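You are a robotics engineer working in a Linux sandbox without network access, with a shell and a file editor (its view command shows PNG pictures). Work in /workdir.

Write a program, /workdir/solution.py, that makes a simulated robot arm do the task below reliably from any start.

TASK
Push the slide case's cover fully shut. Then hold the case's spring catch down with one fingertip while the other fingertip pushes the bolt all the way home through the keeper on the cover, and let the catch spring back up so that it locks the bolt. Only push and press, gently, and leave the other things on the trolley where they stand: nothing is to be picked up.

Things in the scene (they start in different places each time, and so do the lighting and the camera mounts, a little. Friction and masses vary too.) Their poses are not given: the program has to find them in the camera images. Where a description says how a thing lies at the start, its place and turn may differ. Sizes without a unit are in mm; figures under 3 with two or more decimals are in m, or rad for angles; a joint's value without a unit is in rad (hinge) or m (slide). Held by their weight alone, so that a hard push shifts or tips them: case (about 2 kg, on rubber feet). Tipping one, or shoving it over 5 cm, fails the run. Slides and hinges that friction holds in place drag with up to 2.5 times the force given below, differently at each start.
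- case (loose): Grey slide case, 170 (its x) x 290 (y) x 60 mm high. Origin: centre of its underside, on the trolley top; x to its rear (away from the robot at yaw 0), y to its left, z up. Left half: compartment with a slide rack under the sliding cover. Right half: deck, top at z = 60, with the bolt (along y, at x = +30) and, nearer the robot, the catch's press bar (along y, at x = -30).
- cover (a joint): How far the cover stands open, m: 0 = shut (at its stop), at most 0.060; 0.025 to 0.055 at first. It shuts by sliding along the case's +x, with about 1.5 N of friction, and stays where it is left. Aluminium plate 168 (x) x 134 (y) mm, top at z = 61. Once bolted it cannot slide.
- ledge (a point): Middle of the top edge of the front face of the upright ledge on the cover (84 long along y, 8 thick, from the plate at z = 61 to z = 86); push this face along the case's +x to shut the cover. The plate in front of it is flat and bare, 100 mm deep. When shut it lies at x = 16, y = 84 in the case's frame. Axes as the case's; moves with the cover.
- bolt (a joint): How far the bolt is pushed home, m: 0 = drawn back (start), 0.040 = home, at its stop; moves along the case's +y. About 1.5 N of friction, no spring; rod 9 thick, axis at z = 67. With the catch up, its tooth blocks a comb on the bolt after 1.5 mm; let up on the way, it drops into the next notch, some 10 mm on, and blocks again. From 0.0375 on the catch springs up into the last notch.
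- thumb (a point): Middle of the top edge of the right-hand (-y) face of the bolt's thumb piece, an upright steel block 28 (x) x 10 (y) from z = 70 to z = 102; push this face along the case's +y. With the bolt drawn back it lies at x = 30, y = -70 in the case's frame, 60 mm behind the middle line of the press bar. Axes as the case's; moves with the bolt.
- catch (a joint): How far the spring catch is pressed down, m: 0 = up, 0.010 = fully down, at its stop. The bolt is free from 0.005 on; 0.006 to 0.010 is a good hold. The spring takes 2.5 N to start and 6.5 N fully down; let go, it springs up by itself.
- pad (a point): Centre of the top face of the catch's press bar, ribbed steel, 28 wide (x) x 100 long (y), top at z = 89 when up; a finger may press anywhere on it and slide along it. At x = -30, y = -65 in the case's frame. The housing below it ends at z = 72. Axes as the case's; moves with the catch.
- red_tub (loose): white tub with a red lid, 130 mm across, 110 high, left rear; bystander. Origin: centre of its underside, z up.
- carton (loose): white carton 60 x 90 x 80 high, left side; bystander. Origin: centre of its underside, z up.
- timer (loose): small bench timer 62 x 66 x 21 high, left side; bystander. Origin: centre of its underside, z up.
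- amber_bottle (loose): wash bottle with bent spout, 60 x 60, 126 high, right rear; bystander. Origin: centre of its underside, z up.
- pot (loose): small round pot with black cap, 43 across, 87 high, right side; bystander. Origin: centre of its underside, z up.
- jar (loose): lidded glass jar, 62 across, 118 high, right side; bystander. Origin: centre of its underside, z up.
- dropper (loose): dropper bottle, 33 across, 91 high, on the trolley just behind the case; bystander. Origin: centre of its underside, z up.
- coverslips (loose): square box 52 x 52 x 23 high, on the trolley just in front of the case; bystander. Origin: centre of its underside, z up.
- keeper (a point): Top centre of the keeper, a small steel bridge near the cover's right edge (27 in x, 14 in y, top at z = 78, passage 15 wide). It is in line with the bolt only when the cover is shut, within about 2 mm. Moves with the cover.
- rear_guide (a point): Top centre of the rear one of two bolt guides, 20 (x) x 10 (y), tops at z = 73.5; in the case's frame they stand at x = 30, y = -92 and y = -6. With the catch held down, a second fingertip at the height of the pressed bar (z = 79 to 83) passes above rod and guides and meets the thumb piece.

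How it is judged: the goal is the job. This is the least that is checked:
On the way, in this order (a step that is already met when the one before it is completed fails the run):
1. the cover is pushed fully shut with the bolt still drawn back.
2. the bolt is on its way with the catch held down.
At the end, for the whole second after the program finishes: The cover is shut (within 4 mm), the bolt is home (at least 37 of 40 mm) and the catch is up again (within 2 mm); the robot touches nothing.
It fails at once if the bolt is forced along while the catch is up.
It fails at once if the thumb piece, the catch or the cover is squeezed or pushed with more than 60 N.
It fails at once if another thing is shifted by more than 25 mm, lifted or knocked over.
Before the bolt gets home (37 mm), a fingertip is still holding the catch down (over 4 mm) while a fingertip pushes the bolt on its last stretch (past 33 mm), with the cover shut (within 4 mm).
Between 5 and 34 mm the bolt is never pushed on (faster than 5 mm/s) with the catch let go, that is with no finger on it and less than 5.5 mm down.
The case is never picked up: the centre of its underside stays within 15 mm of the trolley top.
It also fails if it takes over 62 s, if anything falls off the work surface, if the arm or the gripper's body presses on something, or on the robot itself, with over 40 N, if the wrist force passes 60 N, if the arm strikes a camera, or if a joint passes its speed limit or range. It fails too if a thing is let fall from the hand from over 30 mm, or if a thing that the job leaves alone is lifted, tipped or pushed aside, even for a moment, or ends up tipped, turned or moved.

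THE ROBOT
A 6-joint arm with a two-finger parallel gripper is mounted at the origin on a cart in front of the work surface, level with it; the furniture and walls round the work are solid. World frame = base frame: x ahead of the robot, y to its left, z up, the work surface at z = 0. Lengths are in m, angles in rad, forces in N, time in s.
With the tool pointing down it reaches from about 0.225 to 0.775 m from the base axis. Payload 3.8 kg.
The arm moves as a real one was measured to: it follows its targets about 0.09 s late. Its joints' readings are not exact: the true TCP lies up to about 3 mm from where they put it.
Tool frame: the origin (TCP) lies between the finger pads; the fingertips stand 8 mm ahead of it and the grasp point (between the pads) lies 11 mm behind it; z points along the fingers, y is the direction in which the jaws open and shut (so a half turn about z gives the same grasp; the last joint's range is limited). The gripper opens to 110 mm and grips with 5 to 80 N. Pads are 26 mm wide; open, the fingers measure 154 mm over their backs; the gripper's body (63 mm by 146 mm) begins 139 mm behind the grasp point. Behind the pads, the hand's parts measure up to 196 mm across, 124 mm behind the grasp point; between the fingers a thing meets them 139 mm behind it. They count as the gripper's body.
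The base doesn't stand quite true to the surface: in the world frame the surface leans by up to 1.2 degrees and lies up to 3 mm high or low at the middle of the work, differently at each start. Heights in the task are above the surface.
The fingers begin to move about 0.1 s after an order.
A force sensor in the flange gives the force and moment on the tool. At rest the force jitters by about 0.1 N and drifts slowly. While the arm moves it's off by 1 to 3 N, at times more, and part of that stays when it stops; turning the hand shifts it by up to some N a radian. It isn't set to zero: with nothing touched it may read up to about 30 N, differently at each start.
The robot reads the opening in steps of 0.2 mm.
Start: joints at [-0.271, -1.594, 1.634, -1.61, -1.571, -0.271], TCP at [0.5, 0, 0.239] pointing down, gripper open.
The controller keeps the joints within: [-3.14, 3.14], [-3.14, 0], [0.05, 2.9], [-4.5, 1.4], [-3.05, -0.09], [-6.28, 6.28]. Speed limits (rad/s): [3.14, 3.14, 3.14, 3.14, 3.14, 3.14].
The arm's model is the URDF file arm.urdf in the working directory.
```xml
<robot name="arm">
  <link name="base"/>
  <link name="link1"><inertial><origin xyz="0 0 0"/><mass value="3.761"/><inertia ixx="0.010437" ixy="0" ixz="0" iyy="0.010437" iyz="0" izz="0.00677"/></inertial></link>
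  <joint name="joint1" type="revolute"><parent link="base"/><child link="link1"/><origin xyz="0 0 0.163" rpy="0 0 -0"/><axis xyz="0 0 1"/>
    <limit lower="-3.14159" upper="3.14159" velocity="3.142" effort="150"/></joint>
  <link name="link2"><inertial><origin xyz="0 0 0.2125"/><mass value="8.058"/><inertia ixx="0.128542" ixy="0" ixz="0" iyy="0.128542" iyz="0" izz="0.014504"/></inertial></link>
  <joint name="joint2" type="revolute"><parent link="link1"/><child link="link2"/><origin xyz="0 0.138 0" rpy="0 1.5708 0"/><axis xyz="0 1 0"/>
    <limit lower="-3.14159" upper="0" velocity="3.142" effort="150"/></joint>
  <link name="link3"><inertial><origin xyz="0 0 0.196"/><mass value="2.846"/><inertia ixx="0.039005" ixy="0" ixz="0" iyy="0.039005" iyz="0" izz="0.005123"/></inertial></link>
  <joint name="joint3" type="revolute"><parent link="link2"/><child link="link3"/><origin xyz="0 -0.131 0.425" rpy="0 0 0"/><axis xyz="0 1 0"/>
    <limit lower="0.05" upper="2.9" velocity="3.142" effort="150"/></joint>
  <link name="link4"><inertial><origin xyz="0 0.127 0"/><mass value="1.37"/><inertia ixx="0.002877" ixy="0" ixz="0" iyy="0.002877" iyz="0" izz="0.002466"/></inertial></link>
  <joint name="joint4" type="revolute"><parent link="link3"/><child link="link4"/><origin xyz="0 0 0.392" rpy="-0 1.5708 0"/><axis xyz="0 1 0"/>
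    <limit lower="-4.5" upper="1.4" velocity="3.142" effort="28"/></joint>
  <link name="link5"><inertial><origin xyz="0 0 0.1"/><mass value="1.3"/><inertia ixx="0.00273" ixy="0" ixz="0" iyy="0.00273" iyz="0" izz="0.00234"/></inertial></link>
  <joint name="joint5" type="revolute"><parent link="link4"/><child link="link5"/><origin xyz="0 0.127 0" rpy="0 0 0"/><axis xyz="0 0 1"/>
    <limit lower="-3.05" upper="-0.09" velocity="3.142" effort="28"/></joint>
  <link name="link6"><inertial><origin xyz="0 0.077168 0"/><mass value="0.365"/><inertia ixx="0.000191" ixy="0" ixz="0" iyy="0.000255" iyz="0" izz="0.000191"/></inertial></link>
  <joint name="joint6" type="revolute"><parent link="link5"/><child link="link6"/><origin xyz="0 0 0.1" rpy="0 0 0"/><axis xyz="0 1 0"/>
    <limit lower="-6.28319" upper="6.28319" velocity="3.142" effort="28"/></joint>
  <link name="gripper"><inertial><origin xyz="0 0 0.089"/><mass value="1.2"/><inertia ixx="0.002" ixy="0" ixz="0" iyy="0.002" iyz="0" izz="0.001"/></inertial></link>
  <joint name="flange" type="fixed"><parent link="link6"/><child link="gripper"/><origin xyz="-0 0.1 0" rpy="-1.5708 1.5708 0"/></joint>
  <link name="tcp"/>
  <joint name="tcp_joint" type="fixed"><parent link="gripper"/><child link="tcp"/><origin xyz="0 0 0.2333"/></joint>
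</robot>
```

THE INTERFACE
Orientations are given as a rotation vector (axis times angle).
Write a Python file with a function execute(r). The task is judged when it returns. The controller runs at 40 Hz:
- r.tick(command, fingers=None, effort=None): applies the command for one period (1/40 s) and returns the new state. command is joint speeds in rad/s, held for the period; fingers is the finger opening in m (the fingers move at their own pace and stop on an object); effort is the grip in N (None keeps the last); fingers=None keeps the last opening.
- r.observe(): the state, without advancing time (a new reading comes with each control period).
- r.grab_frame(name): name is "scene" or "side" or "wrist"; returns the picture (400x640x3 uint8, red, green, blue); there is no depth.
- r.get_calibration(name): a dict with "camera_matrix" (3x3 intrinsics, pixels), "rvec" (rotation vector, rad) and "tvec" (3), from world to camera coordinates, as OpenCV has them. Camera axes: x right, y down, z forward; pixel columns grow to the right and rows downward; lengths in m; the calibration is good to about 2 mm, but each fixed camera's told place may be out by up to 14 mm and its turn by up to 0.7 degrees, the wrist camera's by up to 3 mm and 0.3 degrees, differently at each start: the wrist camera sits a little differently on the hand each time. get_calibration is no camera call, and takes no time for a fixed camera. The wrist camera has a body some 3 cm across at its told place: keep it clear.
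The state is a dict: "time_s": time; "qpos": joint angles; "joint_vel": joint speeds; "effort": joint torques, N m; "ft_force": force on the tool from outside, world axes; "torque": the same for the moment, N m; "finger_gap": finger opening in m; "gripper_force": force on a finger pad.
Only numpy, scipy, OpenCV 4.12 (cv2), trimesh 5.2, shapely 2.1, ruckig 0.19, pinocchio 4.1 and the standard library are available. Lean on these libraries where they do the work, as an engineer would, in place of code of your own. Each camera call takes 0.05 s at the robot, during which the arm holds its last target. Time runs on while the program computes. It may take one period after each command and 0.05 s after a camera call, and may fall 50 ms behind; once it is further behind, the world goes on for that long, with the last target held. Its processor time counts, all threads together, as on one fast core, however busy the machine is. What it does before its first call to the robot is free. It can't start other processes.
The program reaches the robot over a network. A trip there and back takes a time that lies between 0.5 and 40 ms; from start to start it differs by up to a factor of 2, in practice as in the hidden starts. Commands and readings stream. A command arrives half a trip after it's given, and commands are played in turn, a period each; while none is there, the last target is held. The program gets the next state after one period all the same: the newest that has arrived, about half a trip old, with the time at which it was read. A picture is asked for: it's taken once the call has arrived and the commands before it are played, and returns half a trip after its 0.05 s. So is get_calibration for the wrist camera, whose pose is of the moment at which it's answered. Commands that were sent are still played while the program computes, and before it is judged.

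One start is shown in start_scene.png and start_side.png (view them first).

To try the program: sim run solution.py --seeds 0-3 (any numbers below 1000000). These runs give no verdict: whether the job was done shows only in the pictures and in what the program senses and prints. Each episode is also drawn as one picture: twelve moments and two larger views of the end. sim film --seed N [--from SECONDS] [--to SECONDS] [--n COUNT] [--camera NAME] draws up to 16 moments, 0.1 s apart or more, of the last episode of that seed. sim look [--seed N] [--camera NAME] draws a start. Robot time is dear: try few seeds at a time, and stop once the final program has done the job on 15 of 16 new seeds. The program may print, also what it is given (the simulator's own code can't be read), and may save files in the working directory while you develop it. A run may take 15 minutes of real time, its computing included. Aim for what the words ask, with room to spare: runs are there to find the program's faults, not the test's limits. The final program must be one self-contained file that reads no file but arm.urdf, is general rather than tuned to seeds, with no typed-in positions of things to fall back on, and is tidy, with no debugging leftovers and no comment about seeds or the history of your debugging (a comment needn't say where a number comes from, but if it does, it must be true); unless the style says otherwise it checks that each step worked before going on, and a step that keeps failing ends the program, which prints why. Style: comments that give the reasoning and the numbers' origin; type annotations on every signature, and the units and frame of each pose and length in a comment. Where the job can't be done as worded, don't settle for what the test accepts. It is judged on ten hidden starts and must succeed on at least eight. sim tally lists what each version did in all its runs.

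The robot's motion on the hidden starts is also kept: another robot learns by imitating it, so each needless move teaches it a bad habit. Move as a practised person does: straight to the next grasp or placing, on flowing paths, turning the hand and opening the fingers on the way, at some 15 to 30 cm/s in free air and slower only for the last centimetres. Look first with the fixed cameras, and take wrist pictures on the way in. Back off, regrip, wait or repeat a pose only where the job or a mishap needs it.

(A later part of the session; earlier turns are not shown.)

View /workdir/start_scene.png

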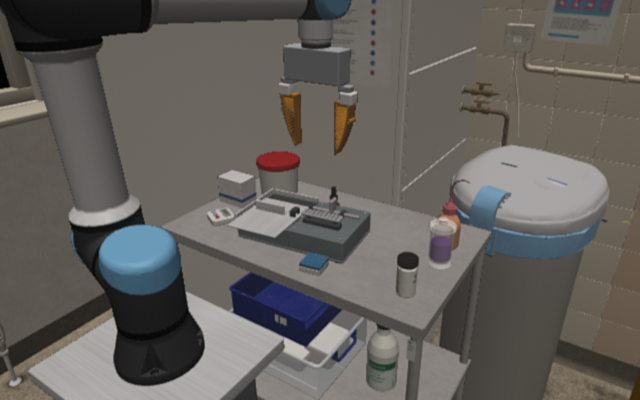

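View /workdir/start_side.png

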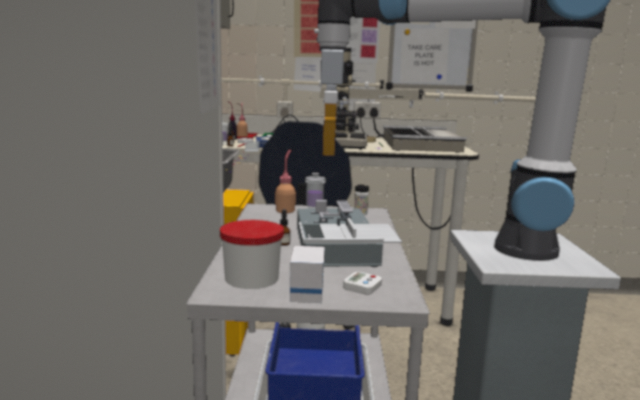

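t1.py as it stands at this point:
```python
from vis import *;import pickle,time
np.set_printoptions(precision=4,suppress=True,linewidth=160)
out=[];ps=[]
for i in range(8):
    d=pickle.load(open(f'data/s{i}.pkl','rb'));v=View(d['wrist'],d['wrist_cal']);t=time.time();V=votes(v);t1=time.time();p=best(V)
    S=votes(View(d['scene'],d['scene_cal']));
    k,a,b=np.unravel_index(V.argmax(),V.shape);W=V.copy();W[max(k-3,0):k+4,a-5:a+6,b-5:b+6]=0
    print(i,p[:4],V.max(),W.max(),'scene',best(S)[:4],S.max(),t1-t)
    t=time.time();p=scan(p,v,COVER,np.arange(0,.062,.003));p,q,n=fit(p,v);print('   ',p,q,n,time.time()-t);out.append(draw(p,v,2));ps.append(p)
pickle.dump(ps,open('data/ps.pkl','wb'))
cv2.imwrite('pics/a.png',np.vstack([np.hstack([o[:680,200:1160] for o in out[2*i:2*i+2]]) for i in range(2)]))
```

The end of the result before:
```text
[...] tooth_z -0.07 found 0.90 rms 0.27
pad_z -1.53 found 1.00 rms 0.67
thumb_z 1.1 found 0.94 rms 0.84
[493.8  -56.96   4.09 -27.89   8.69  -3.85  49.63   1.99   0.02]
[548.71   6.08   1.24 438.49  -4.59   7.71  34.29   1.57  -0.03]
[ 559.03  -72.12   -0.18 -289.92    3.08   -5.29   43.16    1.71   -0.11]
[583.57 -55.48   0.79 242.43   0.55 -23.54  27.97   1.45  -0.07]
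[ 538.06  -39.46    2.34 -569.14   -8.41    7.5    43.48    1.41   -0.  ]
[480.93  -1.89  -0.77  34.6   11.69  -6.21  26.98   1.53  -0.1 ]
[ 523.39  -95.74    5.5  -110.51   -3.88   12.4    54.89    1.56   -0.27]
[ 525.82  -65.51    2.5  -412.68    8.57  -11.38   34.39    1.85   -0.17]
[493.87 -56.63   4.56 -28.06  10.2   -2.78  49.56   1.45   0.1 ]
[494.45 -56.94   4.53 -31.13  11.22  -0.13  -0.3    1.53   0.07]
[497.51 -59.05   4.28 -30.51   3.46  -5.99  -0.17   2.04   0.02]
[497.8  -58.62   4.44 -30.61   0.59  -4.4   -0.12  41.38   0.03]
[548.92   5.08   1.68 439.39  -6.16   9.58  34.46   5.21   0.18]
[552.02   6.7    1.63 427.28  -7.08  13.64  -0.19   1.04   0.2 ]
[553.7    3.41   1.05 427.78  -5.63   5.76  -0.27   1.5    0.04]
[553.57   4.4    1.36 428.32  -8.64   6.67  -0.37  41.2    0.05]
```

```bash
cd /workdir; cat > solution.py <<'E'
"""Shut the slide case's cover, then hold its catch down and push its bolt home.

The scene camera finds the case roughly, and an edge model fitted to the wrist picture gives
its pose and the positions of cover, bolt and catch. The fingers stay 55 mm apart throughout.
Side by side they push the cover shut. After a quarter turn one stands on the press bar and the
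other behind the thumb piece, so that one straight stroke holds the catch and drives the bolt.
Each contact is found by touch, and each result is checked in a wrist picture.

Units are m, rad, s and N; `* MM` marks a figure written in mm. Frames:
  world  the robot's base frame.
  case   origin in the centre of the case's underside, x to its rear, y to its left, z up.
A hand pose is (x, y, z, yaw): the TCP in the world and the hand's turn about the vertical. The
hand always points down; at yaw 0 its jaws open along world y and its camera is on the +x side.
"""
from __future__ import annotations

from dataclasses import dataclass
from typing import Any, Sequence

import cv2
import numpy as np
import pinocchio as pin
from scipy.interpolate import make_interp_spline

MM = 1e-3
PERIOD = 1 / 40  # s, one controller period
ATTEMPTS = 3     # per step, before the program gives up

# --- The case, from the task's description (m, case frame) ---
LEDGE_X, LEDGE_Y = 16 * MM, 84 * MM  # middle of the ledge's front face, cover shut
THUMB_Y = -70 * MM                   # the thumb piece's pushed face, bolt drawn back
BAR_TOP = 89 * MM                    # top of the press bar, catch up
COVER_TRAVEL, BOLT_TRAVEL, CATCH_TRAVEL = 60 * MM, 40 * MM, 10 * MM

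# --- The hand, and where it goes (m; heights are z in the case frame) ---
TIP = 8 * MM            # the fingertips stand this far below the TCP
FINGER_SIDE = 9.5 * MM  # TCP to a fingertip's narrow side, measured by touch on ledge and thumb
GAP = 55 * MM           # puts the thin tips over bar and bolt (60 apart); both fit the ledge (84)
GRIP = 40.0             # N, only to hold the fingers at that gap
STANDOFF = 10 * MM      # left before a push: the told errors of arm and camera are 3 mm each
LEDGE_HEIGHT = 72 * MM + TIP   # TCP with the tips 11 above the plate, 14 below the ledge's top
HOVER_HEIGHT = 116 * MM + TIP  # TCP with the tips 14 above the thumb piece, the tallest part
CLEAR_HEIGHT = 150 * MM        # TCP from where the camera sees the whole length of the bolt
SURVEY_HEIGHT = 240 * MM       # TCP from where it sees the whole case, as it does at the start
PRESS_DEPTH = 8.5 * MM         # arm and finger give some 0.5, leaving the middle of the 6..10 hold

# --- Speeds ---
FREE_SPEED, FREE_ACCEL, TURN_SPEED = 0.30, 1.0, 1.8  # m/s, m/s^2, rad/s: peaks in free air
PUSH_SPEED, PUSH_ACCEL = 0.05, 0.2                   # m/s, m/s^2 while sliding cover or bolt
PRESS_SPEED = 0.025  # m/s; the arm runs on some 0.13 s after a touch is felt, well short of 8 mm
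CREEP_SPEED = 0.008  # m/s into an end stop; some 6 N there is enough to slide the whole case
LAG_TICKS = 4        # periods that the arm needs to catch up with its target (0.09 s)

# --- Forces (N) ---
# Contacts are judged by the pad force, which reads about half the sum of the fingers' contact
# forces and is steady to some 0.02 N. The wrist sensor is off by as much as the 1.5 N sought.
TOUCH = 0.4        # rise that means a contact: half of what the least drag, 1.5 N, reads
JAM = 2.6          # rise that means a jam: the greatest drag, 3.75 N, reads 1.9
CATCH_HELD = 2.2   # the catch's spring reads this at about 6 mm; the bolt is free from 5 mm
BUMP = 4.0         # more than any approach should meet: the catch fully down reads 3.0
WRIST_BUMP = 25.0  # change of the wrist force that no drift explains; guards the hand's body

# --- What a picture must show for a step to count (m); the fit is good to about 0.5 mm ---
COVER_SHUT = 1.5 * MM  # the keeper takes the bolt within 2 mm
BOLT_HOME = 38.5 * MM  # the last notch begins at 37.5 mm
CATCH_UP = 2 * MM
MIN_SUPPORT = 0.6      # share of the visible edges that a fit must explain; good ones reach 0.8


class Mishap(Exception):
    """Something did not go as expected; the message says what."""


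# ----------------------------------------------------------------------------------------------
# The case and its edges
# ----------------------------------------------------------------------------------------------

BODY, COVER, BOLT, CATCH = range(4)
SLIDE_AXES = np.array([[0, 0, 0], [-1, 0, 0], [0, 1, 0], [0, 0, -1.0]])  # per part, case frame
DARK, EITHER, LIGHT, GROOVE = -1, 0, 1, 2  # a face against its surroundings, or a thin dark line


def turn_about_z(yaw: float) -> np.ndarray:
    """Rotation matrix for `yaw` (rad) about the vertical."""
    return cv2.Rodrigues(np.array([0.0, 0.0, yaw]))[0]


@dataclass(frozen=True)
class Case:
    """An estimate of the case.

    `state` holds its origin x, y, z (m, world), its yaw and its lean about world x and y (rad),
    and the positions of cover, bolt and catch (m, as the task defines them).
    """

    state: np.ndarray

    @property
    def origin(self) -> np.ndarray:
        return self.state[:3]

    @property
    def yaw(self) -> float:
        return float(self.state[3])

    @property
    def axes(self) -> np.ndarray:
        """Rotation from the case frame to the world; its columns are the case's axes."""
        return cv2.Rodrigues(np.r_[self.state[4:6], 0.0])[0] @ turn_about_z(self.yaw)

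    @property
    def slides(self) -> np.ndarray:
        """How far each part has slid (m), indexed by BODY, COVER, BOLT and CATCH."""
        return np.r_[0.0, self.state[6:]]

    def with_slide(self, part: int, position: float) -> Case:
        """The same case with one moving part at `position` (m)."""
        state = self.state.copy()
        state[5 + part] = position
        return Case(state)

    def hand_pose(self, x: float, y: float, z: float, turn: float) -> np.ndarray:
        """World hand pose for a TCP (m) and a turn (rad) given in the case frame."""
        return np.r_[self.origin + self.axes @ [x, y, z], self.yaw + turn]

    def local(self, point: np.ndarray) -> np.ndarray:
        """A world point (m) in the case frame."""
        return self.axes.T @ (point - self.origin)


@dataclass(frozen=True)
class Edges:
    """Sample points on the case's edges (m, case frame, all slides at 0), one row each."""

    top: np.ndarray     # the point, on the rim of a top face
    drop: np.ndarray    # how much lower the outline runs when the side wall faces the camera
    inward: np.ndarray  # level unit vector across the edge, into the face
    shade: np.ndarray   # DARK, EITHER, LIGHT or GROOVE
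    part: np.ndarray    # BODY, COVER, BOLT or CATCH


def build_edges() -> Edges:
    """The edge model, written in mm in the case frame.

    Sizes are the task's where it gives them; the rest (screws, feet, strips, ribs, comb, and
    the outlines of rounded parts) were measured in wrist pictures.
    """
    rows: list[list[float]] = []

    def rim(part: int, shade: int, xs: tuple[float, float], ys: tuple[float, float], z: float,
            sides: str, spacing: float, drop: float = 0.0) -> None:
        """Add the (f)ront, (b)ack, (r)ight or (l)eft edges of a rectangle, corners left out."""
        for side in sides:
            span = ys if side in "fb" else xs
            count = round((span[1] - span[0]) / spacing)
            for s in np.linspace(*span, count + 1)[1:-1]:
                x, y, *inward = {"f": (xs[0], s, 1, 0), "b": (xs[1], s, -1, 0),
                                 "r": (s, ys[0], 0, 1), "l": (s, ys[1], 0, -1)}[side]
                rows.append([x, y, z, drop, *inward, shade, part])

    def screw(x: float, y: float, z: float, radius: float) -> None:
        """Add the outline of a bright screw head."""
        for angle in np.arange(8) * np.pi / 4:
            c, s = np.cos(angle), np.sin(angle)
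            rows.append([x + radius * c, y + radius * s, z, 0, -c, -s, LIGHT, BODY])

    rim(BODY, EITHER, (-85.4, 85.4), (-145, 0), 56.5, "fbr", 6)         # deck
    rim(BODY, LIGHT, (86, 89.2), (6, 140), 66, "fb", 6)                 # cover's stop strip
    rim(BODY, LIGHT, (-85, 85), (144, 147.3), 68, "rl", 6)              # cover's side rail
    for y in (-92, -6):
        rim(BODY, DARK, (20, 40), (y - 5, y + 5), 73.5, "fr", 2.5, 13.5)  # bolt guide
        rim(BODY, DARK, (42, 54.2), (y - 5, y + 5.4), 61.5, "brl", 2.5)   # its foot
        screw(48, y + 0.3, 64, 3)
    for x in (-72.2, 72.2):
        for y in (-132.8, -11.8):
            screw(x, y, 61.3, 2.6)
    rim(COVER, LIGHT, (-84, 84), (6, 140), 61, "fbrl", 6)               # plate
    rim(COVER, DARK, (16.5, 43.5), (12.3, 26.3), 78, "fbrl", 2.5, 17)   # keeper
    rim(BOLT, LIGHT, (17, 43), (-69, -60), 100, "r", 2)                 # thumb piece
    for y in (-53.3, -62.4, -72.3, -81.4):
        rim(BOLT, LIGHT, (8, 18), (y - 1.5, y + 1.5), 70, "rl", 2)      # comb tooth
    rim(CATCH, LIGHT, (-43.4, -16.6), (-114.5, -15.5), 87, "fbrl", 5)   # press bar
    for y in range(-105, -24, 10):
        rim(CATCH, GROOVE, (-41, -19), (y, y), 89, "r", 3.5)            # its ribs
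    table = np.array(rows)
    return Edges(top=table[:, :3] * MM, drop=table[:, 3] * MM,
                 inward=np.c_[table[:, 4:6], np.zeros(len(table))],
                 shade=table[:, 6].astype(int), part=table[:, 7].astype(int))


EDGES = build_edges()


# ----------------------------------------------------------------------------------------------
# Vision
# ----------------------------------------------------------------------------------------------

class View:
    """One picture with its camera's calibration."""

    def __init__(self, picture: np.ndarray, calibration: dict[str, Any]) -> None:
        self.matrix = np.asarray(calibration["camera_matrix"], float)
        self.rotation = cv2.Rodrigues(np.asarray(calibration["rvec"], float))[0]  # world to camera
        self.eye = -self.rotation.T @ np.ravel(calibration["tvec"])               # m, world
        # In log brightness an edge has the same contrast under bright and dim light.
        self.grey = np.log(cv2.cvtColor(picture, cv2.COLOR_RGB2GRAY).astype(np.float32) + 20)
        # The case is all greys, so anything orange is a finger or a bystander in front of it.
        orange = cv2.inRange(cv2.cvtColor(picture, cv2.COLOR_RGB2HSV), (5, 120, 15), (30, 255, 255))
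        self.hidden = cv2.dilate(orange, np.ones((7, 7), np.uint8))

    def project(self, points: np.ndarray) -> np.ndarray:
        """Pixels (column, row) of world points (m)."""
        rays = (points - self.eye) @ (self.matrix @ self.rotation).T
        return rays[..., :2] / rays[..., 2:]

    def sample(self, pixels: np.ndarray) -> tuple[np.ndarray, np.ndarray]:
        """Log brightness at a 2-D array of pixels, and whether each is in plain view."""
        where = pixels.astype(np.float32)
        hidden = cv2.remap(self.hidden, where, None, cv2.INTER_NEAREST, borderValue=255)
        return cv2.remap(self.grey, where, None, cv2.INTER_LINEAR), hidden == 0


def take_view(robot: Any, camera: str) -> View:
    """Take a picture. The hand must be at rest, or the wrist camera's pose won't match it."""
    return View(robot.grab_frame(camera), robot.get_calibration(camera))


def search(view: View, centre: np.ndarray, reach: float, cell: float, yaws: np.ndarray) -> Case:
    """The case's best place within `reach` of `centre` (m, world x and y) at one of `yaws` (rad).

    The picture is redrawn as seen from above, on a grid of `cell` (m). Each model edge then
    votes for the places that put it on a picture edge of its own direction and shade.
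    """
    steps, border = round(reach / cell), round(0.18 / cell)  # the case's corners lie 0.17 m out
    size = 2 * steps + 1
    fine = np.arange(-2 * (steps + border), 2 * (steps + border) + 1) * cell / 2
    x, y = np.meshgrid(centre[0] + fine, centre[1] + fine, indexing="ij")
    slopes = []
    for height in (63 * MM, BAR_TOP):  # the bar stands high enough to need a level of its own
        grey, seen = view.sample(view.project(np.dstack([x, y, np.full_like(x, height)])))
        grey = cv2.GaussianBlur(grey, (0, 0), 1.2)
        dx, dy = cv2.Sobel(grey, -1, 0, 1)[::2, ::2], cv2.Sobel(grey, -1, 1, 0)[::2, ::2]
        seen = cv2.erode(seen.astype(np.uint8), np.ones((7, 7), np.uint8))[::2, ::2]
        weight = seen / (np.hypot(dx, dy) + 0.15)  # all clear edges count about the same
        slopes.append((dx * weight, dy * weight))

    # Of the cover only the stretch of its long sides votes that is there at any opening.
    steady = (EDGES.inward[:, 0] == 0) & (EDGES.top[:, 0] < 0.024) & (EDGES.drop == 0)
    straight = np.abs(EDGES.inward).max(axis=1) > 0.99
    voters = np.flatnonzero(straight & (EDGES.shade != GROOVE) & (EDGES.part != BOLT)
                            & ((EDGES.part != COVER) | steady))[::2]
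    traits = np.c_[EDGES.part == CATCH, np.round(EDGES.inward[:, :2]), EDGES.shade][voters]
    kinds, kind_of = np.unique(traits.astype(int), axis=0, return_inverse=True)
    votes = np.zeros((len(yaws), size, size), np.float32)
    for tally, yaw in zip(votes, yaws):
        turn = turn_about_z(yaw)[:2, :2]
        cells = np.round(EDGES.top[voters, :2] @ turn.T / cell).astype(int) + border
        for kind, (level, *inward, shade) in enumerate(kinds.tolist()):
            (dx, dy), (nx, ny) = slopes[level], (turn @ inward).tolist()
            across, along = dx * nx + dy * ny, dy * nx - dx * ny
            match = np.maximum((abs(across) if shade == EITHER else shade * across) - abs(along), 0)
            for i, j in cells[kind_of.ravel() == kind]:
                tally += match[i:i + size, j:j + size]
    k, i, j = np.unravel_index(votes.argmax(), votes.shape)
    return Case(np.r_[centre + cell * (np.array([i, j]) - steps), 0.0, yaws[k], np.zeros(5)])


def outline(case: Case, view: View, rows: np.ndarray) -> np.ndarray:
    """World positions (m) of the edge samples `rows`, as they appear from this camera."""
    part = EDGES.part[rows]
    points = EDGES.top[rows] + SLIDE_AXES[part] * case.slides[part, None]
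    wall_seen = np.sum((case.local(view.eye) - points) * EDGES.inward[rows], axis=1) < 0
    points[:, 2] -= wall_seen * EDGES.drop[rows]
    return points @ case.axes.T + case.origin


def match_edges(case: Case, view: View, rows: np.ndarray,
                reach: float) -> tuple[np.ndarray, np.ndarray, np.ndarray]:
    """Look for each edge sample up to `reach` pixels either side of where it is expected.

    Returns the unit directions searched (in the picture), the offsets found along them (pixels,
    NaN if there is no edge) and whether each sample is in plain view.
    """
    points, inward = outline(case, view, rows), EDGES.inward[rows] @ case.axes.T
    pixels = view.project(points)
    along = view.project(points + MM * np.cross(inward, [0, 0, 1])) - pixels
    along /= np.linalg.norm(along, axis=1, keepdims=True)
    across = np.c_[-along[:, 1], along[:, 0]]
    across *= np.sign(np.sum(across * (view.project(points + MM * inward) - pixels), 1))[:, None]

    # Brightness profiles in half-pixel steps, averaged over three pixels along the edge.
    offsets = np.arange(-reach - 2, reach + 2.25, 0.5)
    lines = pixels[:, None] + offsets[:, None] * across[:, None]
    profiles, seen = zip(*(view.sample(lines + k * along[:, None]) for k in (-1, 0, 1)))
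    profile, visible = np.mean(profiles, axis=0), np.all(seen, axis=(0, 2))
    step = profile[:, 5:-1] - profile[:, 1:-5]
    dip = (profile[:, 6:] + profile[:, :-6]) / 2 - profile[:, 3:-3]
    shade = EDGES.shade[rows, None]
    response = np.select([shade == GROOVE, shade == EITHER], [dip, abs(step)], shade * step)

    # Take the strongest peak of over 3 % contrast, near ones first; a parabola refines it.
    before, here, after, offsets = response[:, :-2], response[:, 1:-1], response[:, 2:], offsets[4:-4]
    merit = ((here >= before) & (here > after) & (here > 0.03)) * here
    best = np.arange(len(rows)), np.argmax(merit * np.exp(-(offsets / reach) ** 2), axis=1)
    bend = np.minimum(before[best] - 2 * here[best] + after[best], -1e-6)
    found = offsets[best[1]] + 0.25 * (before[best] - after[best]) / bend
    return across, np.where(visible & (merit[best] > 0), found, np.nan), visible


def scan_slide(case: Case, view: View, part: int, travel: float) -> Case:
    """Try a moving part all along its `travel` (m) and put it where its edges match best."""
    rows = np.flatnonzero(EDGES.part == part)
    trials = [case.with_slide(part, s) for s in np.arange(0, travel + MM, 2.5 * MM)]
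    scores = [np.nansum(np.exp(-(match_edges(trial, view, rows, 3)[1] / 2.5) ** 2))
              for trial in trials]
    return trials[int(np.argmax(scores))]


def fit(case: Case, view: View, parts: Sequence[int], reaches: Sequence[float]) -> tuple[Case, float]:
    """Robust Gauss-Newton fit to the edges of `parts`, one round per search reach (pixels).

    Returns the case and its support: the share of visible edges met within a pixel.
    """
    # Weak priors (m, rad) steady what one picture shows poorly: height, lean and catch depth.
    prior = np.array([0.05, 0.05, 0.004, 0.2, 0.012, 0.012, 0.02, 0.02, 0.003]) ** -2
    rows, start = np.flatnonzero(np.isin(EDGES.part, parts)), case.state
    support = 0.0
    for reach in reaches:
        across, offsets, visible = match_edges(case, view, rows, reach)
        found = np.isfinite(offsets)
        across, offsets = across[found], offsets[found]
        pixels = view.project(outline(case, view, rows[found]))
        nudged = [view.project(outline(Case(case.state + 1e-6 * unit), view, rows[found]))
                  for unit in np.eye(len(start))]
        jacobian = np.sum((nudged - pixels) * across, axis=2).T / 1e-6
        change = np.zeros(len(start))
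        for scale in (reach / 2, reach / 4, reach / 5):
            weighted = jacobian.T / (1 + ((offsets - jacobian @ change) / scale) ** 2) ** 2
            change = np.linalg.solve(weighted @ jacobian + np.diag(prior),
                                     weighted @ offsets + prior * (start - case.state))
        case = Case(case.state + change)
        # A quarter of the model is the least to judge by, however little of it is in view.
        support = np.sum(abs(offsets - jacobian @ change) < 1) / max(visible.sum(), len(rows) / 4)
    return case, support


def measure(guess: Case, view: View) -> Case:
    """Refine a pose that is right to some 5 mm, and find cover, bolt and catch afresh."""
    case, _ = fit(guess, view, [BODY], (10, 6, 4))
    for part, travel in ((COVER, COVER_TRAVEL), (BOLT, BOLT_TRAVEL), (CATCH, CATCH_TRAVEL)):
        case = scan_slide(case, view, part, travel)
    case, support = fit(case, view, [BODY, COVER, BOLT, CATCH], (4, 3, 2.5))
    if support < MIN_SUPPORT:
        raise Mishap(f"only {support:.0%} of the case's edges match the wrist picture")
    return case


def find_case(robot: Any) -> Case:
    """Find the case without moving: roughly in the scene picture, then in the wrist picture."""
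    scene, wrist = take_view(robot, "scene"), take_view(robot, "wrist")
    # Search the arm's working area, 0.225 to 0.775 m out, for a case that faces the robot.
    centre, reach, yaws = np.array([0.5, 0.0]), 0.225, np.radians(np.arange(-70, 71, 4))
    rough = search(scene, centre, reach, 5 * MM, yaws)
    try:
        # The scene camera's told pose (14 mm, 0.7 degrees) can put the case 30 mm out.
        near_yaws = rough.yaw + np.radians(np.arange(-10, 11, 2))
        return measure(search(wrist, rough.origin[:2], 50 * MM, 3 * MM, near_yaws), wrist)
    except Mishap:
        return measure(search(wrist, centre, reach, 3 * MM, yaws), wrist)


# ----------------------------------------------------------------------------------------------
# The arm
# ----------------------------------------------------------------------------------------------

class Arm:
    """Moves the hand through world hand poses, and feels through it."""

    DOWN = np.diag([-1.0, 1.0, -1.0])  # tool axes in the world at yaw 0

    def __init__(self, robot: Any) -> None:
        self.model = pin.buildModelFromUrdf("arm.urdf")
        self.data = self.model.createData()
        self.tcp = self.model.getFrameId("tcp")
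        self.robot = robot
        self.state = robot.observe()
        self.wrist_zero = np.array(self.state["ft_force"])  # N, world; nothing is touched yet
        self.joints = np.array(self.state["qpos"])          # rad, the controller's target
        tool = self.tool_frame(self.joints)
        turn = tool.rotation @ self.DOWN.T
        self.target = np.r_[tool.translation, np.arctan2(turn[1, 0], turn[0, 0])]  # hand pose
        self.velocity = np.zeros(4)                         # of the target, m/s and rad/s

    @property
    def position(self) -> np.ndarray:
        """The TCP as last read (m, world), at the same moment as the forces."""
        return self.tool_frame(np.asarray(self.state["qpos"])).translation

    @property
    def pad_force(self) -> float:
        return float(self.state["gripper_force"])

    def tool_frame(self, joints: np.ndarray) -> pin.SE3:
        """The tool frame in the world for joint angles (rad)."""
        pin.framesForwardKinematics(self.model, self.data, joints)
        return self.data.oMf[self.tcp].copy()

    def step(self, pose: np.ndarray) -> None:
        """Move the target to a nearby hand pose in one period."""
        rotation, joints = turn_about_z(pose[3]) @ self.DOWN, self.joints.copy()
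        for _ in range(2):  # two Newton steps are ample for one period's motion
            tool = self.tool_frame(joints)
            error = np.r_[pose[:3] - tool.translation, pin.log3(rotation @ tool.rotation.T)]
            jacobian = pin.computeFrameJacobian(self.model, self.data, joints, self.tcp,
                                                pin.LOCAL_WORLD_ALIGNED)
            joints += np.linalg.solve(jacobian, error)
        self.state = self.robot.tick((joints - self.joints) / PERIOD, fingers=GAP, effort=GRIP)
        self.velocity = (pose - self.target) / PERIOD
        self.joints, self.target = joints, pose

    def advance(self, direction: np.ndarray, speed: float) -> None:
        """Go on for one period along a world unit vector at `speed` (m/s)."""
        self.step(self.target + np.r_[direction, 0.0] * speed * PERIOD)
        self.check_for_bump(np.inf)

    def settle(self) -> None:
        """Let the arm catch up with its target."""
        for _ in range(LAG_TICKS):
            self.step(self.target)

    def halt(self) -> None:
        """Stop where the hand is. The target runs ahead of it and would go on pressing."""
        lead = np.r_[self.target[:3] - self.position, 0.0]
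        for _ in range(2):
            self.step(self.target - lead / 2)
        self.velocity = np.zeros(4)

    def check_for_bump(self, pad_limit: float) -> None:
        """Raise if the pads feel more than `pad_limit` (N) or the wrist feels a collision."""
        wrist = np.linalg.norm(self.state["ft_force"] - self.wrist_zero)
        if self.pad_force > pad_limit or wrist > WRIST_BUMP:
            raise Mishap(f"unexpected contact (pads {self.pad_force:.1f} N, wrist {wrist:.0f} N)")

    def glide(self, goal: np.ndarray, arrive: Sequence[float] = (0.0, 0.0, 0.0),
              via: Sequence[tuple[float, np.ndarray]] = (), pad_limit: float | None = BUMP) -> None:
        """Follow a minimum-jerk path to the hand pose `goal`, as briskly as the limits allow.

        `arrive` is the velocity at the goal (m/s, world), so that a stroke can follow without a
        stop. `via` lists (share of the duration, hand pose). With `pad_limit` None, contacts are
        ignored, which lets the hand withdraw from one.
        """
        shares = np.array([0.0, *(share for share, _ in via), 1.0])
        poses = [self.target, *(pose for _, pose in via), goal]
        ends = ([(1, self.velocity), (2, np.zeros(4))], [(1, np.r_[arrive, 0.0]), (2, np.zeros(4))])
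        for ticks in range(10, 200, 2):
            path = make_interp_spline(shares * ticks * PERIOD, poses, k=5, bc_type=ends)
            times = np.arange(1, ticks + 1) * PERIOD
            speed, accel = path(times, 1), path(times, 2)
            if (np.linalg.norm(speed[:, :3], axis=1).max() <= FREE_SPEED
                    and np.linalg.norm(accel[:, :3], axis=1).max() <= FREE_ACCEL
                    and np.abs(speed[:, 3]).max() <= TURN_SPEED):
                break
        for pose in path(times):
            self.step(pose)
            if pad_limit is not None:
                self.check_for_bump(pad_limit)


# ----------------------------------------------------------------------------------------------
# The job
# ----------------------------------------------------------------------------------------------

def push_to_stop(arm: Arm, direction: np.ndarray, travel: float, least_force: float = 0.0) -> None:
    """Push a slide that lies STANDOFF ahead to its stop, `travel` (m) further on.

    `direction` is a world unit vector. The first touch tells exactly where the stop is, so only
    the last millimetres need be crept. The pad force must stay above `least_force` (N).
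    """
    slack = 6 * MM  # how far off the stop may be: the errors of arm and camera together
    unloaded = arm.pad_force
    stop = arm.target[:3] @ direction + STANDOFF + travel  # m along `direction`, world
    speed = max(arm.velocity[:3] @ direction, 0.0)
    drags: list[float] = []  # pad forces since the first touch
    while (left := stop - arm.target[:3] @ direction) > -slack:
        # Be down to a creep 2 mm early: the touch is read up to a period, 1.25 mm, late.
        braking = max(left - (2 * MM if drags else slack), 0.0)
        speed = min(speed + PUSH_ACCEL * PERIOD, PUSH_SPEED,
                    np.sqrt(CREEP_SPEED ** 2 + 2 * PUSH_ACCEL * braking))
        arm.advance(direction, speed)
        force, reached = arm.pad_force, arm.position @ direction
        if force < least_force:
            raise Mishap("the finger lost its hold on the catch")
        if drags and stop - reached < slack and force > np.median(drags[-8:]) + TOUCH:
            arm.halt()
            return
        if force > unloaded + JAM:
            raise Mishap(f"the push jammed {(stop - reached) / MM:.0f} mm before its end")
        if drags or force > unloaded + TOUCH:
            if not drags:
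                stop = reached + travel
            drags.append(force)
    raise Mishap("the push met no end stop")


def press_catch(arm: Arm, case: Case) -> None:
    """From above the thumb piece's near side, come down on the press bar and hold it down."""
    down = -case.axes[:, 2]
    above, slack = 6 * MM, 6 * MM  # the bar's height is known to about 4 mm
    depth = max(case.slides[CATCH], 0.0)  # not 0 if the catch rests on a tooth of the comb
    arm.glide(behind_thumb(case, BAR_TOP + TIP + above), arrive=down * PRESS_SPEED)
    while arm.pad_force < TOUCH:
        if case.local(arm.position)[2] < BAR_TOP + TIP - depth - slack:
            raise Mishap("the finger did not meet the press bar")
        arm.advance(down, PRESS_SPEED)
    further = (arm.position - arm.target[:3]) @ down + PRESS_DEPTH - (depth > CATCH_UP) * depth
    arm.glide(arm.target + np.r_[down * further, 0.0])
    arm.settle()
    if arm.pad_force < CATCH_HELD:
        raise Mishap(f"the catch is not down far enough (pads {arm.pad_force:.1f} N)")


def behind_thumb(case: Case, height: float) -> np.ndarray:
    """World hand pose from which the bolt is pushed, with the TCP at `height` (m, case frame).

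    The hand is midway between bar and bolt. Its quarter turn is to the left, so that the camera
    leads and has keeper and bolt in view.
    """
    y = THUMB_Y + case.slides[BOLT] - FINGER_SIDE - STANDOFF
    return case.hand_pose(0.0, y, height, np.pi / 2)


def look(arm: Arm, case: Case) -> Case:
    """Measure the case again from where the hand has just arrived."""
    arm.settle()
    return measure(case, take_view(arm.robot, "wrist"))


def rise(arm: Arm, case: Case) -> None:
    """Lift the fingers clear of the case, easing back off whatever they were pushing."""
    x, y, z = case.local(arm.target[:3])
    if z < CLEAR_HEIGHT - MM:
        turn = arm.target[3] - case.yaw
        back = 6 * MM  # the hand always pushes towards its camera's side
        arm.glide(case.hand_pose(x - back * np.cos(turn), y - back * np.sin(turn), CLEAR_HEIGHT, turn),
                  pad_limit=None)


def shut_cover(arm: Arm, case: Case) -> Case:
    """Push the cover shut and go on to above the catch; returns the case as seen from there."""
    forward, opening = case.axes[:, 0], case.slides[COVER]
    shut_x = LEDGE_X - FINGER_SIDE
    # Arriving on the move makes the path swing in from the front, clear of the ledge's top.
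    arm.glide(case.hand_pose(shut_x - opening - STANDOFF, LEDGE_Y, LEDGE_HEIGHT, 0.0),
              arrive=forward * PUSH_SPEED)
    push_to_stop(arm, forward, opening)
    # Up and back first: the hand may only turn once its tips are over the ledge (z = 86 mm).
    off_ledge = case.hand_pose(shut_x - 10 * MM, LEDGE_Y - 14 * MM, 108 * MM, 0.15)
    arm.glide(behind_thumb(case, HOVER_HEIGHT), via=[(0.25, off_ledge)], pad_limit=2 * BUMP)
    case = look(arm, case)
    if case.slides[COVER] > COVER_SHUT:
        raise Mishap(f"the cover still stands {case.slides[COVER] / MM:.1f} mm open")
    return case


def drive_bolt(arm: Arm, case: Case) -> Case:
    """Hold the catch, push the bolt home and let go; returns the case as seen afterwards."""
    press_catch(arm, case)
    push_to_stop(arm, case.axes[:, 1], BOLT_TRAVEL - case.slides[BOLT], least_force=CATCH_HELD)
    rise(arm, case)
    case = look(arm, case)
    if not is_locked(case):
        raise Mishap(f"the case is not locked ({describe(case)})")
    return case


def is_locked(case: Case) -> bool:
    _, cover, bolt, catch = case.slides
    return cover < COVER_SHUT and bolt > BOLT_HOME and catch < CATCH_UP


def describe(case: Case) -> str:
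    _, cover, bolt, catch = case.slides / MM
    return f"cover {cover:.1f} mm open, bolt {bolt:.1f} mm in, catch {catch:.1f} mm down"


def survey(arm: Arm, case: Case) -> Case:
    """After a mishap, find the case afresh from high above it."""
    arm.glide(case.hand_pose(0.0, 0.0, SURVEY_HEIGHT, 0.0))
    arm.settle()
    return find_case(arm.robot)


def lock_case(arm: Arm) -> Case:
    """Do the job. After a mishap, look again and take it up from the state that is seen."""
    case = find_case(arm.robot)
    for attempt in range(1, ATTEMPTS + 1):
        try:
            if case.slides[COVER] > COVER_SHUT:
                case = shut_cover(arm, case)
            else:
                arm.glide(behind_thumb(case, HOVER_HEIGHT))
                case = look(arm, case)
            return drive_bolt(arm, case)
        except Mishap as mishap:
            print(f"Attempt {attempt}: {mishap}.")
            arm.halt()
            rise(arm, case)
        case = survey(arm, case)
        if is_locked(case):
            return case
    raise Mishap(f"{ATTEMPTS} attempts failed ({describe(case)})")


def execute(r: Any) -> None:
    """Entry point; `r` is the robot interface."""
    try:
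        print(f"Locked: {describe(lock_case(Arm(r)))}.")
    except Mishap as mishap:
        print(f"Stopped: {mishap}.")
E
sed -i 's/^ATTEMPTS = 3     # per step, before/ATTEMPTS = 3     # tries before/' solution.py
cat > t4.py <<'E'
from solution import *;import pickle,time
import solution as S
np.set_printoptions(precision=1,suppress=True,linewidth=160)
of=S.fit
def f(*a):
    r=of(*a);S.sup=r[1];return r
S.fit=f
class R:
    def __init__(s,d): s.d=d
    def grab_frame(s,n): return s.d[n]
    def get_calibration(s,n): return s.d[n+'_cal']
for i in range(8):
    d=pickle.load(open(f'data/s{i}.pkl','rb'));t=time.process_time();c=find_case(R(d));t=time.process_time()-t
    ro=search(take_view(R(d),'scene'),np.array([.5,0]),.225,.005,np.radians(np.arange(-70,71,4)))
    print(c.state*1e3,round(S.sup,2),round(t,3),(ro.state-c.state)[:4]*1e3)
for n in('493','549'):
    L,I,P=pickle.load(open(f'data/run_{n}.pkl','rb'));c=Case(P[0])
    for im in I:
        t=time.process_time();k=measure(c,View(*im[:2]));print(k.state*1e3,round(S.sup,2),round(time.process_time()-t,3))
E
python t4.py
```

```text
[493.9 -57.    3.9 -27.7   5.6  -4.5  49.8   0.4  -0.5] 0.94 0.159 [ 11.1  -3.   -3.9 -77. ]
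[548.8   6.    1.2 438.9  -6.5   6.3  34.3   0.1  -0.8] 0.97 0.144 [-8.8 -6.  -1.2 14.9]
[ 559.1  -72.2   -0.5 -290.1    0.    -5.4   43.2    0.1   -1. ] 0.97 0.149 [-14.1   7.2   0.5 -24.1]
[583.6 -55.5   0.5 242.4  -2.7 -23.8  28.1  -0.2  -1. ] 0.9 0.161 [-23.6   0.5  -0.5   1.9]
[ 538.1  -39.6    2.  -569.1  -11.3    8.8   43.6   -0.2   -1. ] 1.0 0.146 [ -8.1   4.6  -2.  -24.3]
[481.   -2.   -0.9  35.5   8.   -7.1  27.   -0.   -1.9] 0.94 0.137 [-16.   -3.    0.9  -0.6]
[ 523.5  -95.9    5.  -110.5   -7.6   11.9   55.2   -0.    -1. ] 0.96 0.138 [21.5 25.9 -5.   5.8]
[ 525.9  -65.7    2.  -413.     4.7  -10.3   34.6    0.2   -1.1] 0.97 0.133 [-15.9  -9.3  -2.  -40.8]
[493.9 -57.    3.9 -27.7   5.5  -4.4  49.8   0.5  -0.5] 0.93 0.038
[494.  -56.6   4.3 -27.8   8.6  -4.5  49.7  -0.2  -0.3] 0.93 0.038
[494.6 -57.    4.2 -31.    9.1  -1.8  -0.1  -0.1  -0.4] 0.86 0.042
[497.4 -59.    4.2 -30.2   2.3  -4.4  -0.3   0.5  -0.6] 0.93 0.037
[497.4 -59.1   3.9 -30.7  -2.4  -1.5  -0.1   0.4   7.8] 0.91 0.038
[497.7 -58.6   3.3 -27.5  -7.6  -6.2   0.1  39.5   8.2] 0.79 0.035
[497.8 -58.6   4.3 -30.5  -1.1  -3.8  -0.2  39.8  -0.4] 0.91 0.037
[548.8   6.    1.2 438.9  -6.7   6.6  34.3   0.1  -0.8] 0.97 0.043
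[549.    5.1   1.5 439.2  -7.2   8.1  34.6  -0.5  -0.1] 0.9 0.043
[551.6   6.2   1.5 433.4 -10.2  15.2   5.4  -0.3   0.6] 0.64 0.041
[553.6   3.4   0.9 428.4  -6.7   6.   -0.4  -0.1  -0.4] 0.95 0.038
[553.5   3.4   0.7 427.6 -10.7   6.8  -0.2  -0.1   8. ] 0.94 0.036
[553.6   5.    1.4 430.6  -9.   -0.2  -0.5  39.7   8.5] 0.93 0.036
[553.6   4.5   1.4 428.8  -9.2   5.4  -0.6  39.6  -0.2] 0.92 0.037
```

```bash
cd /workdir; python - <<'E'
s=open('solution.py').read()
s=s.replace("""    depth = max(case.slides[CATCH], 0.0)  # not 0 if the catch rests on a tooth of the comb
""","""    # After a broken-off push the catch may rest part way down, on a tooth of the comb.
    depth = case.slides[CATCH] if case.slides[CATCH] > CATCH_UP else 0.0
""").replace("PRESS_DEPTH - (depth > CATCH_UP) * depth","PRESS_DEPTH - depth")
open('solution.py','w').write(s)
E
cat > t5.py <<'E'
from solution import *;import pickle,time
import solution as S
np.set_printoptions(precision=1,suppress=True,linewidth=160)
of=S.fit
def f(*a):
    r=of(*a);S.sup=r[1];return r
S.fit=f
rng=np.random.default_rng(0)
V=[]
for i in range(8):
    d=pickle.load(open(f'data/s{i}.pkl','rb'));v=View(d['wrist'],d['wrist_cal']);V.append((d['wrist'],d['wrist_cal'],measure(search(v,np.array([.5,0]),.2,.003,np.radians(np.arange(-40,40,2))),v)))
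for n in('493','549'):
    L,I,P=pickle.load(open(f'data/run_{n}.pkl','rb'))
    for k in(2,3,6): V.append((*I[k][:2],measure(Case(P[1 if k==2 else 2]),View(*I[k][:2]))))
for im,cal,c in V:
    bad=[];sups=[];err=[]
    for t in range(40):
        g=c.state+np.r_[rng.uniform(-5,5,2)*MM,rng.uniform(-4,4)*MM,rng.uniform(-.025,.025),rng.uniform(-.015,.015,2),0,0,0]
        j=np.clip(im*rng.uniform(.5,1.35)+rng.normal(0,1.5,im.shape),0,255).astype(np.uint8)
        try: k=measure(Case(g),View(j,cal))
        except Mishap: bad.append(('rej',round(S.sup,2)));continue
        e=abs(k.state-c.state)[[0,1,2,6,7,8]]*1e3
        if e.max()>2.5: bad.append((e.round(0).tolist(),round(float(S.sup),2)))
        else: sups.append(S.sup);err.append(e)
    print(round(min(sups),2),np.max(err,0),len(bad),bad[:4])
E
python t5.py
```

```text
0.93 [0.  0.  0.  0.  0.1 0. ] 2 [([0.0, 4.0, 10.0, 2.0, 1.0, 5.0], 0.77), ([0.0, 4.0, 10.0, 2.0, 1.0, 5.0], 0.76)]
0.97 [0.1 0.1 0.1 0.  0.  1. ] 0 []
0.96 [0.  0.  0.  0.  0.  0.1] 2 [([0.0, 5.0, 9.0, 0.0, 0.0, 4.0], 0.64), ([0.0, 4.0, 9.0, 0.0, 0.0, 4.0], 0.65)]
0.78 [0.2 0.8 1.6 0.5 0.1 0.9] 3 [([0.0, 2.0, 5.0, 1.0, 0.0, 2.0], 0.63), ([0.0, 4.0, 9.0, 2.0, 0.0, 2.0], 0.63), ([0.0, 4.0, 9.0, 2.0, 0.0, 2.0], 0.63)]
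0.99 [0.1 0.  0.1 0.1 0.  0.6] 3 [([0.0, 5.0, 10.0, 1.0, 1.0, 8.0], 0.71), ([0.0, 5.0, 9.0, 1.0, 1.0, 8.0], 0.72), ([1.0, 5.0, 9.0, 1.0, 1.0, 8.0], 0.7)]
0.94 [0.1 0.  0.1 0.1 0.  0.5] 0 []
0.96 [0.1 0.  0.  0.  0.  0. ] 7 [([1.0, 5.0, 10.0, 2.0, 1.0, 5.0], 0.76), ([1.0, 5.0, 10.0, 2.0, 1.0, 5.0], 0.77), ([1.0, 5.0, 10.0, 2.0, 1.0, 5.0], 0.77), ([1.0, 5.0, 10.0, 2.0, 1.0, 5.0], 0.76)]
0.97 [0.3 0.1 0.1 0.2 0.  0.2] 7 [([0.0, 5.0, 10.0, 2.0, 1.0, 6.0], 0.72), ([0.0, 5.0, 10.0, 1.0, 1.0, 6.0], 0.72), ([0.0, 5.0, 10.0, 2.0, 1.0, 5.0], 0.7), ([0.0, 5.0, 10.0, 1.0, 1.0, 6.0], 0.71)]
0.86 [0.1 0.1 0.  0.1 0.1 0.4] 14 [('rej', np.float64(0.48)), ('rej', np.float64(0.4)), ('rej', np.float64(0.43)), ('rej', np.float64(0.43))]
0.92 [0.1 0.  0.1 0.  0.  0.1] 2 [('rej', np.float64(0.39)), ('rej', np.float64(0.41))]
0.91 [0.1 0.  0.1 0.1 0.  0.1] 0 []
0.62 [0.5 0.5 0.2 1.5 0.2 0.9] 19 [('rej', np.float64(0.36)), ('rej', np.float64(0.51)), ('rej', np.float64(0.6)), ('rej', np.float64(0.51))]
0.94 [0.1 0.  0.  0.  0.  0.1] 3 [('rej', np.float64(0.51)), ('rej', np.float64(0.52)), ('rej', np.float64(0.58))]
0.9 [0.4 0.2 0.9 0.6 0.1 0.6] 2 [('rej', np.float64(0.59)), ([0.0, 1.0, 3.0, 0.0, 0.0, 0.0], 0.76)]
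```

```bash
cd /workdir; python - <<'E'
s=open('solution.py').read()
old=s[s.index('def measure('):s.index('def find_case(')]
new='''def measure(guess: Case, view: View) -> Case:
    """Refine a pose that is right to some 5 mm, and find cover, bolt and catch afresh.

    The strips round the cover run a few mm from other edges, so a fit can settle on the wrong
    one. Its support gives that away, and it is then started again from nearby.
    """
    fits = []
    for shift in 4 * MM * np.array([(0, 0), (0, 1), (0, -1), (1, 0), (-1, 0)]):
        case, _ = fit(Case(guess.state + np.r_[shift, np.zeros(7)]), view, [BODY], (10, 6, 4))
        for part, travel in ((COVER, COVER_TRAVEL), (BOLT, BOLT_TRAVEL), (CATCH, CATCH_TRAVEL)):
            case = scan_slide(case, view, part, travel)
        case, support = fit(case, view, [BODY, COVER, BOLT, CATCH], (4, 3, 2.5))
        if support >= GOOD_SUPPORT:
            return case
        fits.append((support, len(fits), case))
    support, _, case = max(fits)
    if support < LEAST_SUPPORT:
        raise Mishap(f"only {support:.0%} of the case's edges match the wrist picture")
    return case


'''
s=s.replace(old,new)
s=s.replace("MIN_SUPPORT = 0.6      # share of the visible edges that a fit must explain; good ones reach 0.8\n","""# Share of the visible edges that a fit explains: about 0.9 if right, under 0.8 if 5 mm astray.
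GOOD_SUPPORT, LEAST_SUPPORT = 0.85, 0.7
""")
open('solution.py','w').write(s)
E
python t5.py
cat > dev.py <<'E'
import pickle as _pk
_src=open('solution.py').read()
import types,sys
S=types.ModuleType('sol');sys.modules['sol']=S;exec(_src,S.__dict__)
import numpy as np
class Proxy:
    def __init__(s,r): s.r=r;s.L=[];s.I=[]
    def observe(s): return s.r.observe()
    def tick(s,c,**k):
        st=s.r.tick(c,**k);s.L.append((sys._getframe(2).f_code.co_name+'/'+sys._getframe(3).f_code.co_name,c,st));return st
    def grab_frame(s,n): s.im=s.r.grab_frame(n);return s.im
    def get_calibration(s,n): c=s.r.get_calibration(n);s.I.append((s.im,c,n));return c
def execute(r):
    p=Proxy(r);C=[];om=S.measure;of=S.fit;sup=[0]
    def f(*a):
        x=of(*a);sup[0]=x[1];return x
    def m(*a):
        c=om(*a);C.append(c.state);print((c.state*1e3).round(1).tolist(),round(sup[0],2));return c
    S.measure=m;S.fit=f
    try: S.execute(p)
    finally: _pk.dump((p.L,p.I,C),open(f'data/dev_{C[0][0]*1e4:.0f}.pkl','wb'))
E
sim run dev.py --seeds 1-4
```

```text
0.93 [0.  0.  0.  0.  0.1 0. ] 0 []
0.97 [0.1 0.1 0.1 0.  0.  1. ] 0 []
0.96 [0.  0.  0.  0.  0.  0.1] 0 []
0.88 [0.2 0.2 0.4 0.2 0.  0.3] 0 []
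0.99 [0.1 0.  0.1 0.1 0.  0.6] 0 []
0.94 [0.1 0.  0.1 0.1 0.  0.5] 0 []
0.96 [0.1 0.  0.  0.  0.  0. ] 0 []
0.97 [0.3 0.1 0.1 0.2 0.  0.2] 0 []
0.86 [0.1 0.1 0.  0.1 0.1 0.4] 1 [('rej', np.float64(0.36))]
0.92 [0.1 0.  0.1 0.  0.  0.1] 0 []
0.91 [0.1 0.  0.1 0.1 0.  0.1] 0 []
0.88 [0.  0.  0.  0.  0.1 0. ] 2 [('rej', np.float64(0.61)), ('rej', np.float64(0.42))]
0.94 [0.1 0.  0.  0.  0.  0.1] 0 []
0.9 [0.4 0.2 0.9 0.6 0.1 0.6] 0 []
seed 1: ran (9.13 s, 0.15 s of it while the program computed)
  peaks (forces smoothed over 0.04 s; joint_speed as a share of its limit): {'wrist_N': 8.79, 'joint_speed': 0.64}
  printed:
    [548.8, 6.0, 1.2, 438.9, -6.6, 6.4, 34.3, 0.1, -0.8] 0.97
    [550.4, 1.6, 1.2, 438.7, -7.5, 8.2, -0.7, -0.1, -0.4] 0.93
    [550.7, 1.6, 1.5, 438.5, -8.4, 7.5, -0.8, 39.6, -0.4] 0.96
    Locked: cover -0.8 mm open, bolt 39.6 mm in, catch -0.4 mm down.
seed 2: ran (9.17 s, 0.14 s of it while the program computed)
  peaks (forces smoothed over 0.04 s; joint_speed as a share of its limit): {'wrist_N': 8.57, 'joint_speed': 0.66}
  printed:
    [559.1, -72.2, -0.5, -290.1, 0.2, -5.2, 43.2, 0.1, -1.0] 0.96
    [562.3, -73.7, -0.5, -289.4, 3.1, -11.8, -0.3, 0.2, -0.7] 0.89
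    [562.5, -73.8, -0.2, -289.6, 2.0, -13.3, -0.5, 39.7, -0.3] 0.91
    Locked: cover -0.5 mm open, bolt 39.7 mm in, catch -0.3 mm down.
seed 3: ran (8.93 s, 0.16 s of it while the program computed)
  peaks (forces smoothed over 0.04 s; joint_speed as a share of its limit): {'wrist_N': 8.55, 'joint_speed': 0.64}
  printed:
    [583.6, -55.5, 0.5, 242.4, -2.6, -24.0, 28.1, -0.2, -1.0] 0.91
    [584.6, -56.5, 0.7, 244.0, -3.8, -26.1, -0.2, -0.1, -0.4] 0.92
    [584.9, -56.6, 0.7, 242.0, -7.0, -27.7, -0.1, 39.5, -1.0] 0.93
    Locked: cover -0.1 mm open, bolt 39.5 mm in, catch -1.0 mm down.
seed 4: ran (9.09 s, 0.13 s of it while the program computed)
  peaks (forces smoothed over 0.04 s; joint_speed as a share of its limit): {'wrist_N': 9.76, 'joint_speed': 0.67}
  printed:
    [538.1, -39.6, 2.0, -569.2, -11.2, 8.7, 43.6, -0.2, -0.9] 1.0
    [538.1, -40.0, 2.3, -568.4, -14.2, 6.9, -0.1, -0.0, -0.4] 0.97
    [538.4, -40.0, 2.8, -568.3, -13.3, 4.8, -0.4, 39.8, -0.1] 0.98
    Locked: cover -0.4 mm open, bolt 39.8 mm in, catch -0.1 mm down.
seed 1 drawn, picture: /workdir/pics/film_14_1.png
seed 2 drawn, picture: /workdir/pics/film_14_2.png
seed 3 drawn, picture: /workdir/pics/film_14_3.png
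seed 4 drawn, picture: /workdir/pics/film_14_4.png
4 run
```

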